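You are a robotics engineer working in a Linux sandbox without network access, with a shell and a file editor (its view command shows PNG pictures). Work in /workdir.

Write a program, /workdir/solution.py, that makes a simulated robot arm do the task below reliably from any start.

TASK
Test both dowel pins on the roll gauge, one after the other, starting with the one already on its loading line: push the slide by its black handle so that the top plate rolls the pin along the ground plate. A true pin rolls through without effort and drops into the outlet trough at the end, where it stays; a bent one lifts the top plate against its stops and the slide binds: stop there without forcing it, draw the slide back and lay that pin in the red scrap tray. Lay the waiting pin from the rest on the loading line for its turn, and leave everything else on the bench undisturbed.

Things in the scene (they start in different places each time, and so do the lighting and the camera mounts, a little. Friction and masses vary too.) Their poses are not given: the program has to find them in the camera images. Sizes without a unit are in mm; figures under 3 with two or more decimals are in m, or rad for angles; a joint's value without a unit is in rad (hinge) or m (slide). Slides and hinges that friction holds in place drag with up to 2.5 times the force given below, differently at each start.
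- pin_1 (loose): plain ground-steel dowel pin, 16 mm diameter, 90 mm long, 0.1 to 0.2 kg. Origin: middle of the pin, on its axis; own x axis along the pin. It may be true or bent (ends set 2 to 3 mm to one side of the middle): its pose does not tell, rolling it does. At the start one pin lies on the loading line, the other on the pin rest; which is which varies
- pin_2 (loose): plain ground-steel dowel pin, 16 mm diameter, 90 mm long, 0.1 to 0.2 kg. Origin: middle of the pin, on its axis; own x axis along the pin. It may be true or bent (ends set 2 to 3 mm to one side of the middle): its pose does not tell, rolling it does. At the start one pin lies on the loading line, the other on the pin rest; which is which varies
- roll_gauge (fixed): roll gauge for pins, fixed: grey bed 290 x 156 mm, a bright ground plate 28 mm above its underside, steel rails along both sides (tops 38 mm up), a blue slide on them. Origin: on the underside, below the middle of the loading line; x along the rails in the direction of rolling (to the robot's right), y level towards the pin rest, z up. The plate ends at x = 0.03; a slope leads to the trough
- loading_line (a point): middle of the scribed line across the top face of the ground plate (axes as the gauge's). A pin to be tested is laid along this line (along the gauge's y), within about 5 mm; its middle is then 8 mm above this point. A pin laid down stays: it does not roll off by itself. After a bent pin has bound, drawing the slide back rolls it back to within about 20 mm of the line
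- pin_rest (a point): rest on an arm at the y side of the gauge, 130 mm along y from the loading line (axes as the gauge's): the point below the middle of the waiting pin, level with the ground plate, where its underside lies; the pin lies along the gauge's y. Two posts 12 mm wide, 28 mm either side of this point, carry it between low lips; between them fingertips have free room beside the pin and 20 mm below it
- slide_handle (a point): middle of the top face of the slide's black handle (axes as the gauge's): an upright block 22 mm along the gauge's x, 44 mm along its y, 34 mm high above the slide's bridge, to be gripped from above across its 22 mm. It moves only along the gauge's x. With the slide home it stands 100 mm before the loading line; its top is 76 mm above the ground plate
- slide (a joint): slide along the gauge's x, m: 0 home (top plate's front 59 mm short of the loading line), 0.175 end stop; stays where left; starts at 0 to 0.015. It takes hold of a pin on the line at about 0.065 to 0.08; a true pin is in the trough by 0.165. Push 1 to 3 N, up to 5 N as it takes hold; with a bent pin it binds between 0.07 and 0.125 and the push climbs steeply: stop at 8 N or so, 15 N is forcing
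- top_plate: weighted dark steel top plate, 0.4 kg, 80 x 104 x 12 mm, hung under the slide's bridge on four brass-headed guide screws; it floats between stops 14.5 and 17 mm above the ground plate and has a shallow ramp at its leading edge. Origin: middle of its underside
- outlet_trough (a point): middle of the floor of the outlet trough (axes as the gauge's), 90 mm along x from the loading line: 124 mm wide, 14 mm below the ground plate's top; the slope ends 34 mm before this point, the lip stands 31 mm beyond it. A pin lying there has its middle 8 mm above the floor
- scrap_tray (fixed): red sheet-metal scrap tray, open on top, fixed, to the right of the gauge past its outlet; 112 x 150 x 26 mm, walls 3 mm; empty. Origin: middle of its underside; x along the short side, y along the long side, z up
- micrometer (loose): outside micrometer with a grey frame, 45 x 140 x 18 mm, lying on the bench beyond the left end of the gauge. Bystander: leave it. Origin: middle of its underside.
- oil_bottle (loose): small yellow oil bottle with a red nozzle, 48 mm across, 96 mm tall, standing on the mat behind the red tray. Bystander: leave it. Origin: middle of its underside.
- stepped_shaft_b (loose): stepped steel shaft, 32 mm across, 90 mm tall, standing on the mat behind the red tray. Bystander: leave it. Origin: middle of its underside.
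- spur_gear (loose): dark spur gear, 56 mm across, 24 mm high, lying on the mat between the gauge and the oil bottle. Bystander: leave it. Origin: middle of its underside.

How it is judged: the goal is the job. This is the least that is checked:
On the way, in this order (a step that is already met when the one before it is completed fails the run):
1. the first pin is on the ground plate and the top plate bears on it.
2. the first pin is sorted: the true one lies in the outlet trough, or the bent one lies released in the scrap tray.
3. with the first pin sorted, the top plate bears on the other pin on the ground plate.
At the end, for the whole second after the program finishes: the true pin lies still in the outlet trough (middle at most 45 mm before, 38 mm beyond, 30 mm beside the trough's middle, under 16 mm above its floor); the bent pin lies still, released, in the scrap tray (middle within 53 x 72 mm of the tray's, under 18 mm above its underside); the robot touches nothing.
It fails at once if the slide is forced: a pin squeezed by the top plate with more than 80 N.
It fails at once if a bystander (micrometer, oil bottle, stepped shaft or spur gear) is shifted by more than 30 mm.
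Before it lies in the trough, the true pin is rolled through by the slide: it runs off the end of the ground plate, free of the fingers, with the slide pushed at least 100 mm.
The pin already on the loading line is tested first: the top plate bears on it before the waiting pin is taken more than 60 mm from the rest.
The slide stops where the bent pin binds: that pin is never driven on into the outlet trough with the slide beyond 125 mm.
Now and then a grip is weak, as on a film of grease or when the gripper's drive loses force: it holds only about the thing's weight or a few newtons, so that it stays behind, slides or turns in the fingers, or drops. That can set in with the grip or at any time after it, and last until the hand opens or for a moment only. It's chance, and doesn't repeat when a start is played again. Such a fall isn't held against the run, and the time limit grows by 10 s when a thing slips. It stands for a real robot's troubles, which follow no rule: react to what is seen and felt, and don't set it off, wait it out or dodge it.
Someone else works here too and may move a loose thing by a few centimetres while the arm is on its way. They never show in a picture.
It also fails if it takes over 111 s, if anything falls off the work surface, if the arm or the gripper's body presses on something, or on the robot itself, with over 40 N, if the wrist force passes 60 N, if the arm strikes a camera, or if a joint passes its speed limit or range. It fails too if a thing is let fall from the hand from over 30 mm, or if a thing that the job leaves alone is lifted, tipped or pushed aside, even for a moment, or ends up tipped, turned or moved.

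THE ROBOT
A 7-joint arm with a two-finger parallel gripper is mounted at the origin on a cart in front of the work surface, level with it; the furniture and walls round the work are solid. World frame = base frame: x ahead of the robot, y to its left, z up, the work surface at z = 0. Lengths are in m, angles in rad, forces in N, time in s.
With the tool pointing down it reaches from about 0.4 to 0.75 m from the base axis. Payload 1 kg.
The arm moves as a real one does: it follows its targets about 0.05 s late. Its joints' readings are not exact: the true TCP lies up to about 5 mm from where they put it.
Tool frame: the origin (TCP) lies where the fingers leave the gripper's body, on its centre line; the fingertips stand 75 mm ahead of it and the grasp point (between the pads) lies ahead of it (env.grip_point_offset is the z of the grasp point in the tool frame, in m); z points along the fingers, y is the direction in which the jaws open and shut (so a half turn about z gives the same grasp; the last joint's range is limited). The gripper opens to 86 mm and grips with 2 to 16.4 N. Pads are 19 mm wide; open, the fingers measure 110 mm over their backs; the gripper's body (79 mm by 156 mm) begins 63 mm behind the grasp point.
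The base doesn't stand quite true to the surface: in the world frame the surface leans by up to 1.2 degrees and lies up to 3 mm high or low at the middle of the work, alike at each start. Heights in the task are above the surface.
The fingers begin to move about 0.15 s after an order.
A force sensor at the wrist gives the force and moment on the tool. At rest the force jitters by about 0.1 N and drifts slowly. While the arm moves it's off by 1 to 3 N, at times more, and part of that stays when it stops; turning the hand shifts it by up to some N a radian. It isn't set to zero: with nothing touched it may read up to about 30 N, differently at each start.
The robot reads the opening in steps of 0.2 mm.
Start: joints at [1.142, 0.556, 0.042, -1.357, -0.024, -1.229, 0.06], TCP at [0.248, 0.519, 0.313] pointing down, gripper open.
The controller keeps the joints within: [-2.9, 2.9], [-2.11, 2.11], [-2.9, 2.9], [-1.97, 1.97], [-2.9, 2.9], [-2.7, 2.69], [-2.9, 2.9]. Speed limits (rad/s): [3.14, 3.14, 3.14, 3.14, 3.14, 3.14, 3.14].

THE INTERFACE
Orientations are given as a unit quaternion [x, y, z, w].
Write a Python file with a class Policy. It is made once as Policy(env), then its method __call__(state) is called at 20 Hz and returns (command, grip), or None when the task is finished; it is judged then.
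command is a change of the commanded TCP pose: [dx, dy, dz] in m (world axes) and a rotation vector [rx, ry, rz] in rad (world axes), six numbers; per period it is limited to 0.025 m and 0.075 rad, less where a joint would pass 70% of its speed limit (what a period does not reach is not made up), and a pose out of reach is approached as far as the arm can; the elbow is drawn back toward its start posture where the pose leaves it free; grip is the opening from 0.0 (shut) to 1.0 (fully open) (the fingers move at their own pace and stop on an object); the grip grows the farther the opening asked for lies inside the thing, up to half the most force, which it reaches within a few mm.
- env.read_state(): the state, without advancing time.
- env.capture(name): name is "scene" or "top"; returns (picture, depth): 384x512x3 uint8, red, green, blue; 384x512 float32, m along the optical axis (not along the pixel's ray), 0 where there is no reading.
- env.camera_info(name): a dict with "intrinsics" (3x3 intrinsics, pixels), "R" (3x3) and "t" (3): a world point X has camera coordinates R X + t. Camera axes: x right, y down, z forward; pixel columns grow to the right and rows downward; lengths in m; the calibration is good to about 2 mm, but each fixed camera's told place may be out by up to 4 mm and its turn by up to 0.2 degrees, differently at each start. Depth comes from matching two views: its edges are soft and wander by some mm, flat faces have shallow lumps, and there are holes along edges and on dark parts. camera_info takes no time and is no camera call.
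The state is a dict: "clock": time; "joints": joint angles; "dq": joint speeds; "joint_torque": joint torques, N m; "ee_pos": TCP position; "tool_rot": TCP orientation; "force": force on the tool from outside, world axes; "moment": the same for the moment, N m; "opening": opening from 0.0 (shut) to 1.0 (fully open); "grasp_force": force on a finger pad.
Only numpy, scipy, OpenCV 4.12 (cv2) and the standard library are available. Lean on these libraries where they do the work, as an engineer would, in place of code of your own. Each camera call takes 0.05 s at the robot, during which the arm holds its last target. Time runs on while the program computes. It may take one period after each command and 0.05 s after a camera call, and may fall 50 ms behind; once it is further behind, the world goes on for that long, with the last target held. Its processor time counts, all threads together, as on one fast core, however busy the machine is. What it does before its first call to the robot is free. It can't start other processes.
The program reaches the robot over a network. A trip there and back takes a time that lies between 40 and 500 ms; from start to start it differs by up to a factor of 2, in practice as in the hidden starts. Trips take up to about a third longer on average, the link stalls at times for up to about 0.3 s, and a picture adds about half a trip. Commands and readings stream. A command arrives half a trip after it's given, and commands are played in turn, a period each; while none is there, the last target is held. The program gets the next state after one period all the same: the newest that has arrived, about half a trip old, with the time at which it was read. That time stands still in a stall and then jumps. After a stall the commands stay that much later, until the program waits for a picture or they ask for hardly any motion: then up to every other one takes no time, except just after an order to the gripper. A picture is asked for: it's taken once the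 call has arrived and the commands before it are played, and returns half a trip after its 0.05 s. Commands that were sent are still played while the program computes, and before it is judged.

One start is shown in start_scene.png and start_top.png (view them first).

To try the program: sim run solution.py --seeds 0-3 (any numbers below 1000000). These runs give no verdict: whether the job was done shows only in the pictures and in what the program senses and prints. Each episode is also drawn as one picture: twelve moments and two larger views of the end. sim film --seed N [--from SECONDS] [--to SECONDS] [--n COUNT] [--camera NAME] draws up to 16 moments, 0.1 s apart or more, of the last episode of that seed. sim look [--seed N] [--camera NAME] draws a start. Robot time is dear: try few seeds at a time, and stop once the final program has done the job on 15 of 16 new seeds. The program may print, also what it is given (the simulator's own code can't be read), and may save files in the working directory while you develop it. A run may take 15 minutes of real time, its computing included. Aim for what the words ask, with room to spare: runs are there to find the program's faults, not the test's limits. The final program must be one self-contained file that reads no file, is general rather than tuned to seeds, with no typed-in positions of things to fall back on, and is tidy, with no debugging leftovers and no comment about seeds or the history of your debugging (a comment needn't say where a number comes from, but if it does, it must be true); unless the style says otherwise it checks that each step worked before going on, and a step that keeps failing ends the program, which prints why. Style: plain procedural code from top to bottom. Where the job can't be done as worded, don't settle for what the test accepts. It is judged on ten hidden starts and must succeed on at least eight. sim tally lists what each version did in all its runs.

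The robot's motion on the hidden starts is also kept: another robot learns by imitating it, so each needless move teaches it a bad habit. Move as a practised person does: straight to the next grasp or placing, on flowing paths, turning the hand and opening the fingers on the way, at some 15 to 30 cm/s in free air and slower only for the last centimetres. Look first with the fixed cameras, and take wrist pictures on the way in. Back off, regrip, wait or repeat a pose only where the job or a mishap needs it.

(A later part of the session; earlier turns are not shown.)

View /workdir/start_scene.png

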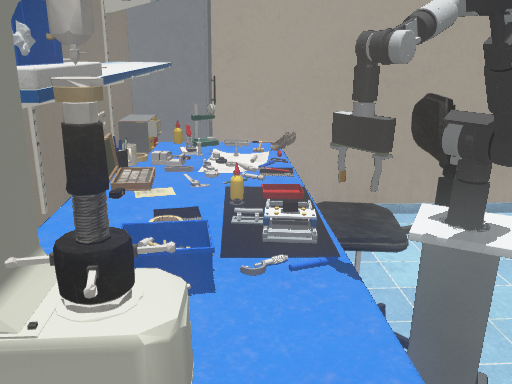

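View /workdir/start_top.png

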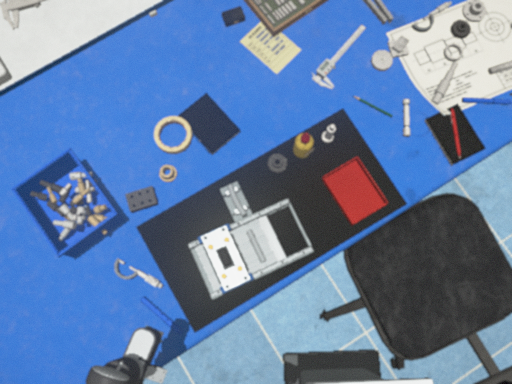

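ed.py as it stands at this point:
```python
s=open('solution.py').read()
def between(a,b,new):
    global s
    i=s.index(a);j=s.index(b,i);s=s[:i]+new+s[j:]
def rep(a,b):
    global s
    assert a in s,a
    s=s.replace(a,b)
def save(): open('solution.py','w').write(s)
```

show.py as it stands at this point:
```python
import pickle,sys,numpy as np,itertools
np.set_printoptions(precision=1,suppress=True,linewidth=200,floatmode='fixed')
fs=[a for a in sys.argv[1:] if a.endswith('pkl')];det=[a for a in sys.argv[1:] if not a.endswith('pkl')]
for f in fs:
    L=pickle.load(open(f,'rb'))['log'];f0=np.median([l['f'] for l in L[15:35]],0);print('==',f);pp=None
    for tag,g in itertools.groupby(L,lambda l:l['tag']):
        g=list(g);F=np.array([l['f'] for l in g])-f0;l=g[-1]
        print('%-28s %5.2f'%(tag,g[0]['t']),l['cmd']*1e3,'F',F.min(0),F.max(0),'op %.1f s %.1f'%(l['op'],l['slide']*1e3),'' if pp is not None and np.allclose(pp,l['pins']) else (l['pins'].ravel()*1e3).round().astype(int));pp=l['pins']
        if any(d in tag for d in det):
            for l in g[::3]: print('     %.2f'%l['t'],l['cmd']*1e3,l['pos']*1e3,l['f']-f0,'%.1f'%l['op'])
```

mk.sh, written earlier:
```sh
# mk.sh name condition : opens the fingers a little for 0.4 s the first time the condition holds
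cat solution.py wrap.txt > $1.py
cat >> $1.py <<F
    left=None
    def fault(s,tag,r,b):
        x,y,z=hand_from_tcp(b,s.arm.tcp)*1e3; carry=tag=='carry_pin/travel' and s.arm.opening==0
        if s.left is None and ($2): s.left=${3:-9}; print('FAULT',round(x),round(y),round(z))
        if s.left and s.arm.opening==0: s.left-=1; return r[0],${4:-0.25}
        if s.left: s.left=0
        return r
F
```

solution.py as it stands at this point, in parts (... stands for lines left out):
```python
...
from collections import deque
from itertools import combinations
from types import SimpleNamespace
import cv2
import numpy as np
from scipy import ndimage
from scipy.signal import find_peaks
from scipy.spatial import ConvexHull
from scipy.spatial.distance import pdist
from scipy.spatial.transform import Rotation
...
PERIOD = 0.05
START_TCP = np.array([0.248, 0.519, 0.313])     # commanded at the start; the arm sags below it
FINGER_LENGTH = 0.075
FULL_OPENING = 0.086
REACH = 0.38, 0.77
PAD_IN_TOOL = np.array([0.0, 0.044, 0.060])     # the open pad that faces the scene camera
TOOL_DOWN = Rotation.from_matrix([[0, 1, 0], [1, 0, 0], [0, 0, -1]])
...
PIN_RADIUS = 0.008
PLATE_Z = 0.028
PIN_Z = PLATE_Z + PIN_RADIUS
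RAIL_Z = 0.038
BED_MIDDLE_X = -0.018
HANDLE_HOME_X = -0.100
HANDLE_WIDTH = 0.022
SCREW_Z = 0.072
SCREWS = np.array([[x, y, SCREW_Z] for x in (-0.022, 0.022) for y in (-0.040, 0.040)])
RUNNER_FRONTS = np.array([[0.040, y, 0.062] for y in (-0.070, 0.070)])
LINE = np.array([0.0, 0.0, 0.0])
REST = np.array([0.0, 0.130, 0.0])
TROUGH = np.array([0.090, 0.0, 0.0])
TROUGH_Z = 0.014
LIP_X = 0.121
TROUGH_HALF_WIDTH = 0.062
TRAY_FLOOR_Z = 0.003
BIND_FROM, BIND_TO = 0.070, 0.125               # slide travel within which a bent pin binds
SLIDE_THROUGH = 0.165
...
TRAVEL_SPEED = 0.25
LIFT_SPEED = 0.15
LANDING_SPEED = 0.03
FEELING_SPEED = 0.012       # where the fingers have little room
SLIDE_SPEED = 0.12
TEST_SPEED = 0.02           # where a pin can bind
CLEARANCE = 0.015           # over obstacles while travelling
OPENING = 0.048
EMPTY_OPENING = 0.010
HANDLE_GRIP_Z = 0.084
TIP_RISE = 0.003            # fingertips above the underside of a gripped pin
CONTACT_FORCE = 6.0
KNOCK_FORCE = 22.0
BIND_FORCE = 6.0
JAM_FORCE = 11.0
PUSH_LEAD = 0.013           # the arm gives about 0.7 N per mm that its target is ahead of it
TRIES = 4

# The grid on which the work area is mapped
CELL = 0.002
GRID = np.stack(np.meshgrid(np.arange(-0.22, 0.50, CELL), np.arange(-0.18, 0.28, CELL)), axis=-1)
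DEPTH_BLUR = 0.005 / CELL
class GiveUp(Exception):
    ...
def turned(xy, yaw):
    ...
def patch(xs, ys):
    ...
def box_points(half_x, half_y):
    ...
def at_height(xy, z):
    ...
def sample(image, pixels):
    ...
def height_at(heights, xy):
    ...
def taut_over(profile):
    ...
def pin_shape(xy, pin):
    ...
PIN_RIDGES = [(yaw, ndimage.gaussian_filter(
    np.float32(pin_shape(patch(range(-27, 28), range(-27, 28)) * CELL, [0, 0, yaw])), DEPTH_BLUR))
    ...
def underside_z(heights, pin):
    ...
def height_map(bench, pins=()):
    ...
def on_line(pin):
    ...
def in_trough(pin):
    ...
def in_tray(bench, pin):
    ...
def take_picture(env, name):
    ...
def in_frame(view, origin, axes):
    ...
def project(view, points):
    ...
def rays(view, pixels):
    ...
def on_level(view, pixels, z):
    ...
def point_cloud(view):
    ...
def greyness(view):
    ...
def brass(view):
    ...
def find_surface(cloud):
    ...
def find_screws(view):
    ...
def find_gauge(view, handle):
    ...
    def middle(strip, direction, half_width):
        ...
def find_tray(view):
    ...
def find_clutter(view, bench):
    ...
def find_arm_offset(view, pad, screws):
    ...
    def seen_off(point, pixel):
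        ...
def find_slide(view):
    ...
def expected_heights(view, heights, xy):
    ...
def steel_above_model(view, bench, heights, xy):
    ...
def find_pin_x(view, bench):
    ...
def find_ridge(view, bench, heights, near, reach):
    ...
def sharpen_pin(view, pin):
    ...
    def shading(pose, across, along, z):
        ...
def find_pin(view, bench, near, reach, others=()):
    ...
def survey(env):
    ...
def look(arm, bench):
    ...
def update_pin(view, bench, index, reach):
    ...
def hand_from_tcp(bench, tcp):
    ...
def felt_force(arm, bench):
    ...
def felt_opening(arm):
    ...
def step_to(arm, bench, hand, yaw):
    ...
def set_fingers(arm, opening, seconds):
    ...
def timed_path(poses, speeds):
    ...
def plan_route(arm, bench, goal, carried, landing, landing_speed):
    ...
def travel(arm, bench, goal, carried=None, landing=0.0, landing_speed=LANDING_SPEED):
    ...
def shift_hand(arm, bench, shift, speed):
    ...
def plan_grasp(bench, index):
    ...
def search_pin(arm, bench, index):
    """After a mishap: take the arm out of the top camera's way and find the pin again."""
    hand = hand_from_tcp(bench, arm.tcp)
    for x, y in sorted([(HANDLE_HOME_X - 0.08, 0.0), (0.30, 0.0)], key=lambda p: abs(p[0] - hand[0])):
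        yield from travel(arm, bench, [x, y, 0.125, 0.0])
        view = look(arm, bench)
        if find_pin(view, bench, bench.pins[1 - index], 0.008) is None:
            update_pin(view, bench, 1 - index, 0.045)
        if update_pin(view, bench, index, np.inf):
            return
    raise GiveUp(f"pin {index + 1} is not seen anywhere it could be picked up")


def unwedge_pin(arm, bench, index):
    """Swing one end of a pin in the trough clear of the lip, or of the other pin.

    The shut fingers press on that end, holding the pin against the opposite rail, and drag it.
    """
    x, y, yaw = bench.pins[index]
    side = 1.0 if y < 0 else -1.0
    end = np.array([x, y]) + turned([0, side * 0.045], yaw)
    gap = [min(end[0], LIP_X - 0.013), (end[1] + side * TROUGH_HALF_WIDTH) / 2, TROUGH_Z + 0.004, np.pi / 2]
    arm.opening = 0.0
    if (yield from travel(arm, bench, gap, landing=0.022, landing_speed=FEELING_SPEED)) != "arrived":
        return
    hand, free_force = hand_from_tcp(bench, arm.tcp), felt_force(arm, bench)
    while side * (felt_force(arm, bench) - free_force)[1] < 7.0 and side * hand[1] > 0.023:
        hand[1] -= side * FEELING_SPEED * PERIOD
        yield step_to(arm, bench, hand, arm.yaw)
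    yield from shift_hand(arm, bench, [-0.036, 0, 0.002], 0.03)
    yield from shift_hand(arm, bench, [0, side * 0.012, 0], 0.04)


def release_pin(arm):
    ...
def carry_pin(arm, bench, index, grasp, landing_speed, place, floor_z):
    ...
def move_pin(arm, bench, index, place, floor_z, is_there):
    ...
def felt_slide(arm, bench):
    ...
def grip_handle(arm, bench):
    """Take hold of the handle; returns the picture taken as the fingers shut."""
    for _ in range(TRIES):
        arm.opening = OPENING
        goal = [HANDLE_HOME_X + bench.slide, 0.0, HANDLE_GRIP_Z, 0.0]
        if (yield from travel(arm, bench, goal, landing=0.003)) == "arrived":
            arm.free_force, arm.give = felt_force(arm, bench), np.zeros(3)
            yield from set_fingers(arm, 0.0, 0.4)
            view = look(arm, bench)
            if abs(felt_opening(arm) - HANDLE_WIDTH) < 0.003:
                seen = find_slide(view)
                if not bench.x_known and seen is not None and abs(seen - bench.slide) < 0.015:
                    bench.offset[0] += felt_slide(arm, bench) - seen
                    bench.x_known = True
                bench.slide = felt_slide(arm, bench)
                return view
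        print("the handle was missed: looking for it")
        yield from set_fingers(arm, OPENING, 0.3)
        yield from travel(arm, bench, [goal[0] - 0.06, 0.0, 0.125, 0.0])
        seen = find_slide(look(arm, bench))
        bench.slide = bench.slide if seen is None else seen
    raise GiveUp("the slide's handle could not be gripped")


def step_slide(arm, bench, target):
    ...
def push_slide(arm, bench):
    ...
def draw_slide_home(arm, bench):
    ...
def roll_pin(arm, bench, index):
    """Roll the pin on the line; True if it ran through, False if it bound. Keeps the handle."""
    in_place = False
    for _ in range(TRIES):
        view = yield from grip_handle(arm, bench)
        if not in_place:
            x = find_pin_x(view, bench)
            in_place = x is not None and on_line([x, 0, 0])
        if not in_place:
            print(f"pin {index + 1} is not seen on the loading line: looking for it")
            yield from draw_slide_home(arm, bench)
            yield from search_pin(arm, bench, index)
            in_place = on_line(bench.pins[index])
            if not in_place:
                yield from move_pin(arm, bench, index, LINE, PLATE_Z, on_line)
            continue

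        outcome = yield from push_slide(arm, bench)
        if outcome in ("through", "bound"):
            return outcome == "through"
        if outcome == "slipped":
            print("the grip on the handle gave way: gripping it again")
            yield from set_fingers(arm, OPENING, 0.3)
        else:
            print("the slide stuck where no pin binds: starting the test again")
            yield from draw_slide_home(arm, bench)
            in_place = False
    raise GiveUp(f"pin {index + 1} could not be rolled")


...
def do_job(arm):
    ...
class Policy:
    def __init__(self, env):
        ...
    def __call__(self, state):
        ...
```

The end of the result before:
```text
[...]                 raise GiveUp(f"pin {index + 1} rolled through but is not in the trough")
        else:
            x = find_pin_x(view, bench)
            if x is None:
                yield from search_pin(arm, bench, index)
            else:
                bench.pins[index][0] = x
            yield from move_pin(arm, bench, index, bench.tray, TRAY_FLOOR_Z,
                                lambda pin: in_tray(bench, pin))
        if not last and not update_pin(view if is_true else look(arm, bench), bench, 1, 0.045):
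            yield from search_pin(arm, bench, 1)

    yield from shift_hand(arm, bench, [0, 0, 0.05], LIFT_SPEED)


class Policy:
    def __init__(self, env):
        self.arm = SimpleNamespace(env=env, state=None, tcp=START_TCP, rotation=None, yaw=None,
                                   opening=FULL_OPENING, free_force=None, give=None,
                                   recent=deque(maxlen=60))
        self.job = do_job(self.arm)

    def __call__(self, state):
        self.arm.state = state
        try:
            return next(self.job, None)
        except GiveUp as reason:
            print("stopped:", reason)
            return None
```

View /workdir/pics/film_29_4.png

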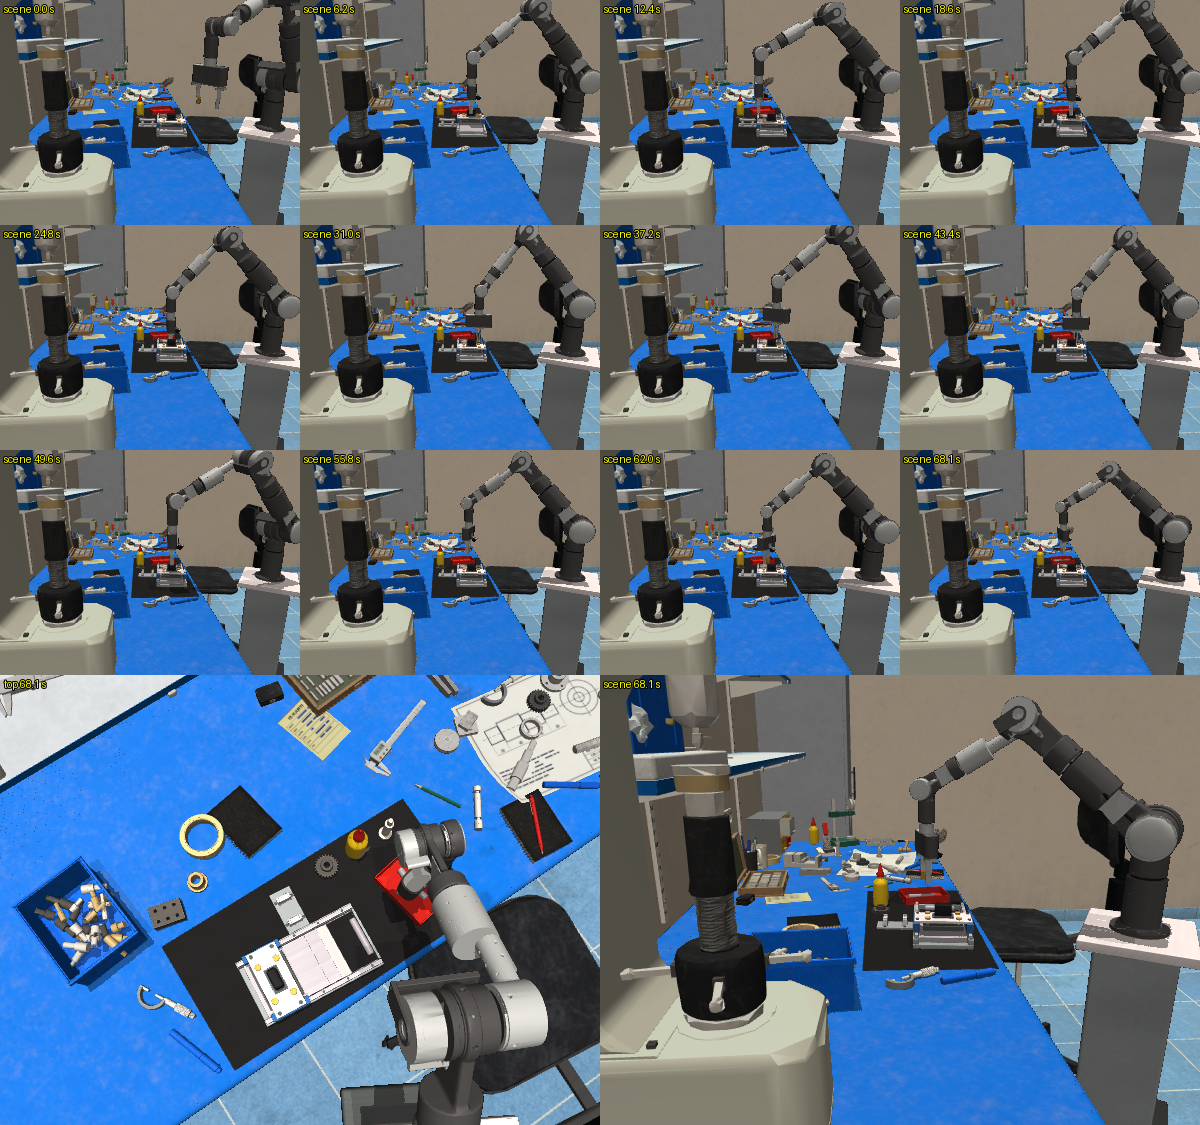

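```bash
cd /workdir; cat > tr.py <<'E'
import pickle,sys,numpy as np
np.set_printoptions(precision=1,suppress=True,linewidth=200,floatmode='fixed')
L=pickle.load(open(sys.argv[1],'rb'))['log'];f0=np.median([l['f'] for l in L[15:35]],0)
for l in L:
    if float(sys.argv[2])<l['t']<float(sys.argv[3]): print('%.2f'%l['t'],l['cmd']*1e3,l['pos']*1e3,l['f']-f0,'%.1f %.1f'%(l['op'],l['gf']))
E
python3 tr.py data/r_18643115.pkl 12.7 13.65; echo; python3 tr.py data/r_18724017.pkl 23.7 24.6; sim tally
```

```text
12.71 [ -3.1 130.5  31.0] [ -3.6 130.5  31.6] [-0.9 -0.3  0.1] 46.0 0.0
12.75 [ -3.1 130.5  31.0] [ -3.7 130.5  31.6] [-0.9 -0.2  0.3] 46.0 0.0
12.80 [ -3.1 130.5  31.0] [ -3.7 130.6  31.6] [-0.9 -0.3  0.3] 46.0 0.0
12.86 [ -3.1 130.5  31.3] [ -3.4 130.5  31.5] [-0.7 -0.3  0.3] 46.0 0.0
12.88 [ -3.1 130.5  32.5] [ -3.3 130.5  31.4] [-1.0 -0.0  0.5] 46.0 0.0
12.97 [ -3.1 130.5  35.3] [ -3.0 130.4  31.2] [-0.8 -0.1  0.1] 37.3 0.0
13.01 [ -3.1 130.2  39.8] [ -2.9 130.3  31.2] [-0.8 -0.1  0.3] 30.5 0.0
13.06 [ -3.0 128.7  45.2] [ -2.9 130.3  31.1] [-1.2 -0.0  0.2] 21.7 0.6
13.12 [ -2.9 124.9  50.1] [ -2.4 130.3  31.2] [-1.1 -0.2  0.5] 15.9 8.2
13.17 [ -2.8 118.1  53.6] [ -2.4 130.3  31.1] [-0.6 -0.3  0.9] 15.9 8.2
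13.22 [ -2.5 108.5  55.3] [ -2.5 130.3  31.1] [-0.2 -0.4  0.8] 15.9 8.2
13.28 [-2.3 97.0 55.9] [ -2.4 130.4  31.1] [-0.4 -0.4  1.2] 15.9 8.2
13.32 [-2.0 84.7 56.0] [ -2.5 130.1  31.2] [-0.4  1.7 -0.4] 15.9 8.2
13.37 [-1.7 72.2 56.0] [ -2.7 128.2  32.0] [-0.8  0.6 -1.5] 15.7 8.2
13.42 [-1.4 59.7 56.0] [ -2.8 126.8  36.9] [-0.9 -0.9  4.3] 13.0 8.5
13.47 [-1.2 49.7 56.0] [ -2.9 126.6  45.5] [-0.8  1.2  1.1] 4.5 0.0
13.52 [-1.0 42.2 56.0] [ -3.0 121.7  51.7] [-0.4  0.4  1.5] 1.6 0.0
13.53 [-0.9 37.2 56.0] [ -2.9 120.5  52.4] [-0.6  0.2  1.8] 1.4 0.0
13.55 [-0.8 34.7 56.0] [ -2.6 116.6  53.8] [-0.4  1.4  1.1] 0.8 0.0
13.60 [-1.0 34.6 56.4] [ -1.8 105.8  55.0] [-0.3  1.3 -0.3] 0.4 0.0

23.72 [ 0.0  0.0 31.3] [ 0.9 -0.1 31.5] [ 0.4 -0.1  0.0] 46.0 0.0
23.77 [ 0.0  0.0 32.5] [ 0.5 -0.0 31.5] [0.0 0.2 0.1] 46.0 0.0
23.81 [ 0.0  0.0 35.3] [ 0.2  0.0 31.4] [ 0.2  0.3 -0.0] 43.9 0.0
23.86 [ 0.3  0.0 39.8] [ 0.1 -0.0 31.4] [ 0.0  0.2 -0.3] 37.3 0.0
23.88 [ 1.8  0.1 45.2] [ 0.0 -0.0 31.4] [ 0.2  0.2 -0.1] 34.7 0.0
23.89 [ 5.6  0.3 50.1] [ 0.0 -0.0 31.4] [ 0.3  0.2 -0.1] 32.0 0.0
23.94 [12.4  0.7 53.6] [-0.0  0.0 31.5] [ 0.2  0.1 -0.1] 23.3 0.0
24.07 [21.9  1.3 55.3] [-0.1 -0.0 31.4] [ 0.4 -0.3 -0.4] 15.9 8.2
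24.10 [33.4  1.9 55.9] [-0.1 -0.0 31.4] [ 0.6 -0.2 -0.3] 15.9 8.2
24.15 [45.8  2.6 56.0] [-0.1 -0.0 31.4] [ 0.5 -0.3 -0.2] 15.9 8.2
24.18 [58.2  3.3 56.0] [-0.1 -0.1 31.4] [ 0.6  0.5 -0.6] 15.9 8.2
24.20 [70.7  4.1 56.0] [-0.3 -0.4 31.5] [ 0.5  0.8 -0.1] 15.9 4.9
24.25 [83.2  4.8 56.0] [-0.6 -2.5 32.3] [ 0.3  0.4 -1.1] 15.9 3.1
24.37 [93.2  5.3 56.0] [ 0.1 -2.9 45.6] [-1.1 -0.6  1.1] 4.3 0.0
24.38 [100.7   5.8  56.0] [ 0.5 -2.5 46.7] [-1.2 -0.8  1.0] 3.7 0.0
24.42 [105.7   6.1  56.0] [ 4.5 -0.5 51.4] [-1.9  0.4  1.1] 1.6 0.0
24.47 [108.2   6.2  56.0] [14.4  0.9 54.8] [-0.7 -0.5  1.5] 0.6 0.0
24.57 [108.6   6.2  56.2] [42.3  1.2 57.5] [ 0.1 -1.3 -0.2] 0.4 0.0
versions 1-3: 12 runs
version 4, dev.py: 6 runs, on seeds 0,4-8; peak wrist force 14 N, highest fall 1 mm, largest shift of a thing to be left alone 0 mm
version 5, f1.py: 1 runs, on seeds 9; peak wrist force 62 N, highest fall 2 mm, largest shift of a thing to be left alone 139 mm
version 6, f2.py: 1 runs, on seeds 10; peak wrist force 21 N, highest fall 6 mm, largest shift of a thing to be left alone 0 mm
version 7, f3.py: 2 runs, on seeds 4-5; peak wrist force 60 N, highest fall 18 mm, largest shift of a thing to be left alone 0 mm
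version 8, f4.py: 1 runs, on seeds 7; peak wrist force 61 N, highest fall 14 mm, largest shift of a thing to be left alone 18 mm
version 9, f5.py: 1 runs, on seeds 11; peak wrist force 13 N, highest fall 1 mm, largest shift of a thing to be left alone 0 mm
version 10, dev.py: 1 runs, on seeds 9; peak wrist force 13 N, highest fall 1 mm, largest shift of a thing to be left alone 0 mm
version 11, f3.py: 2 runs, on seeds 4-5; peak wrist force 15 N, highest fall 20 mm, largest shift of a thing to be left alone 0 mm
version 12, f3.py: 2 runs, on seeds 4-5; peak wrist force 15 N, highest fall 20 mm, largest shift of a thing to be left alone 0 mm
version 13, f1.py: 1 runs, on seeds 9; peak wrist force 13 N, highest fall 1 mm, largest shift of a thing to be left alone 0 mm
version 14, f2.py: 1 runs, on seeds 12; peak wrist force 13 N, highest fall 1 mm, largest shift of a thing to be left alone 0 mm
version 15, f4.py: 1 runs, on seeds 7; peak wrist force 15 N, highest fall 1 mm, largest shift of a thing to be left alone 0 mm
The program as it stands hasn't run.
```

```bash
cd /workdir; python3 - <<'E'
from ed import *
rep("in_place = x is not None and on_line([x, 0, 0])","in_place = x is not None and abs(x) < 0.013     # the partial view is good to some mm")
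between("    for x, y in sorted([(HANDLE_HOME_X - 0.08","    raise GiveUp(f\"pin {index + 1} is not seen anywhere",'''    for x in sorted(ASIDE_XS, key=lambda x: abs(x - hand[0])):
        yield from travel(arm, bench, [x, 0.0, ASIDE_Z, 0.0])
        for _ in range(2):      # a depth picture can have a false patch over the pin
            view = look(arm, bench)
            if find_pin(view, bench, bench.pins[1 - index], 0.008) is None:
                update_pin(view, bench, 1 - index, 0.045)
            if update_pin(view, bench, index, np.inf):
                return
''')
rep("0.0, 0.125, 0.0]","0.0, ASIDE_Z, 0.0]")
rep("OPENING = 0.048\n","ASIDE_XS = -0.18, 0.30      # either side of the gauge, where the hand leaves it in view\nASIDE_Z = 0.125\nOPENING = 0.048\n")
rep("    gap = [min(end[0], LIP_X - 0.013), (end[1] + side * TROUGH_HALF_WIDTH) / 2, TROUGH_Z + 0.004, np.pi / 2]","    gap = [min(end[0], LIP_X - 0.013), (end[1] + side * TROUGH_HALF_WIDTH) / 2,\n           TROUGH_Z + 0.004, np.pi / 2]")
rep("# the arm gives about 0.7 N per mm that its target is ahead of it","# the arm pushes about 0.7 N per mm that its target is ahead of it")
save()
E
mv data/r_* old
bash mk.sh f2 "carry and 60<y<100 and x<20" ; sim run f2.py --seeds 12
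bash mk.sh f4 "carry and 95<x<150 and y<60" ; sim run f4.py --seeds 7
cat solution.py wrap.txt > f6.py; cat >> f6.py <<'E'
_mp=move_pin; _n=[]
def move_pin(arm,bench,index,place,*a):
    if place is LINE and not _n: _n.append(1); place=np.array([-.024,.008,.15]); print('FAULT off line')
    return (yield from _mp(arm,bench,index,place,*a))
E
sim run f6.py --seeds 13
python3 show.py data/r_*.pkl | grep -v "set_fing\|slide\|handle" | cut -c1-170
```

```text
seed 12: ran (36.04 s, 0.82 s of it while the program computed)
  peaks (forces smoothed over 0.04 s; joint_speed as a share of its limit): {'wrist_N': 12.46, 'joint_speed': 0.33}
  printed:
    pin 1 is true: it rolled through
    FAULT -2 97 56
    pin 2 was missed, slipped or met something: looking for it
    pin 2 is bent: the slide bound
    data/r_18827669.pkl [ 4.9 -0.   4.1]
seed 12 drawn, picture: /workdir/pics/film_33_12.png
1 run
seed 7: ran (33.68 s, 0.85 s of it while the program computed)
  peaks (forces smoothed over 0.04 s; joint_speed as a share of its limit): {'wrist_N': 14.62, 'joint_speed': 0.34}
  printed:
    pin 1 is true: it rolled through
    pin 2 is bent: the slide bound
    FAULT 96 5 56
    pin 2 was missed, slipped or met something: looking for it
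    data/r_18892063.pkl [ 2.8 -1.1 -0.3]
seed 7 drawn, picture: /workdir/pics/film_34_7.png
1 run
seed 13: ran (38.11 s, 0.91 s of it while the program computed)
  peaks (forces smoothed over 0.04 s; joint_speed as a share of its limit): {'wrist_N': 13.01, 'joint_speed': 0.31}
  printed:
    pin 1 is true: it rolled through
    FAULT off line
    pin 2 is not seen on the loading line: looking for it
    pin 2 is bent: the slide bound
    data/r_18969988.pkl [ 2.3  1.  -1. ]
seed 13 drawn, picture: /workdir/pics/film_35_13.png
1 run
== data/r_18827669.pkl
carry_pin/travel              9.97 [ -3.1 130.5  31.0] F [-2.0 -4.9 -2.0] [1.2 1.5 6.7] op 46.0 s -0.2 [110   2   0  -3 130 -17]
carry_pin/travel             12.85 [ 0.0  0.0 31.5] F [-1.0 -1.7 -3.3] [0.2 2.3 1.4] op 0.6 s -0.2 
search_pin/travel            14.44 [-180.0   -0.0  125.0] F [-0.7 -1.5 -2.2] [0.8 0.8 1.2] op 47.9 s -0.2 
carry_pin/travel             15.76 [11.3 67.1 41.0] F [-3.4 -0.9 -0.6] [1.6 0.9 1.1] op 46.0 s -0.2 [110   2   0  11  67 -87]
carry_pin/travel             19.48 [-0.0  0.0 31.5] F [-1.3 -1.2 -2.5] [0.8 1.5 1.4] op 15.7 s -0.2 
carry_pin/travel             28.79 [12.0 -0.0 31.0] F [-1.8 -1.0 -2.2] [1.3 3.2 1.1] op 46.0 s -0.2 [110   2   0  12   0   0]
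carry_pin/travel             31.38 [316.7  22.3   6.5] F [-2.8 -2.4 -2.9] [1.1 1.5 1.3] op 15.9 s -0.2 
do_job/shift_hand            33.78 [316.7  22.3  56.5] F [-0.5 -0.4 -1.7] [0.3 0.4 0.6] op 47.9 s -0.2 
do_job                       34.39 [316.7  22.3  56.5] F [-0.3 -1.0 -0.8] [-0.3 -1.0 -0.8] op 47.9 s -0.2 
== data/r_18892063.pkl
carry_pin/travel             10.07 [ -0.6 131.0  31.0] F [-2.9 -6.0 -1.0] [3.0 1.8 2.6] op 46.0 s 0.3 [109  -2  17  -1 131 -17]
carry_pin/travel             13.03 [-0.0  0.0 31.5] F [-0.4 -1.5 -2.9] [1.8 1.9 0.8] op 15.9 s 0.3 
carry_pin/travel             21.12 [ 0.0  0.0 31.0] F [-0.7 -1.4 -1.1] [1.4 3.5 2.6] op 46.0 s 0.3 
carry_pin/travel             23.73 [346.1  19.8  24.8] F [-1.8 -2.0 -2.0] [1.0 0.7 1.3] op 0.4 s 0.3 
search_pin/travel            25.62 [300.0  -0.0 125.0] F [-0.3 -2.0 -2.2] [1.4 0.7 1.3] op 38.2 s 0.3 
carry_pin/travel             26.38 [237.1  10.4   3.0] F [-1.4 -0.7 -1.1] [1.4 0.7 1.2] op 46.0 s 0.3 [109  -2  17 237  10  70]
carry_pin/travel             29.82 [342.1  19.6   6.5] F [-1.3 -1.8 -3.8] [1.9 1.2 1.2] op 15.9 s 0.3 
do_job/shift_hand            31.42 [342.1  19.6  56.5] F [-0.5 -1.4 -2.1] [0.9 0.2 0.4] op 47.9 s 0.3 
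do_job                       32.00 [342.1  19.6  56.5] F [-0.5 -1.4 -2.1] [-0.5 -1.4 -2.1] op 47.9 s 0.3 
== data/r_18969988.pkl
carry_pin/travel              9.78 [  1.5 131.0  31.0] F [-3.0 -2.6 -1.4] [5.0 1.5 1.3] op 46.0 s 0.0 [109   5   0   1 131 -17]
carry_pin/travel             12.68 [-24.0   8.0  31.5] F [-2.8 -6.4 -3.3] [1.4 5.5 0.7] op 15.9 s 0.0 
search_pin/travel            17.65 [-180.0    0.0  125.0] F [-1.3 -0.9 -1.9] [1.0 0.9 5.4] op 47.9 s 1.8 
carry_pin/travel             18.92 [-22.9  14.7  32.0] F [-2.7 -2.3 -0.8] [1.5 0.9 0.7] op 36.1 s 1.8 [109   5   0 -25  14 157]
carry_pin/travel             21.93 [ 0.0 -0.0 32.5] F [-2.1 -2.1 -4.1] [0.4 2.1 2.1] op 15.9 s 1.8 
carry_pin/travel             30.68 [ 0.0 -0.0 31.0] F [-2.2 -1.2 -2.4] [2.9 1.3 1.0] op 46.0 s 0.0 
carry_pin/travel             33.20 [373.6  49.5   6.5] F [-3.5 -1.0 -4.1] [0.9 1.1 0.0] op 15.9 s 0.0 
do_job/shift_hand            35.83 [373.6  49.5  56.5] F [-1.2 -0.6 -1.8] [ 0.2  0.4 -0.1] op 47.9 s 0.0 
do_job                       36.51 [373.6  49.5  56.5] F [-0.1  0.5 -0.2] [-0.1  0.5 -0.2] op 47.9 s 0.0
```

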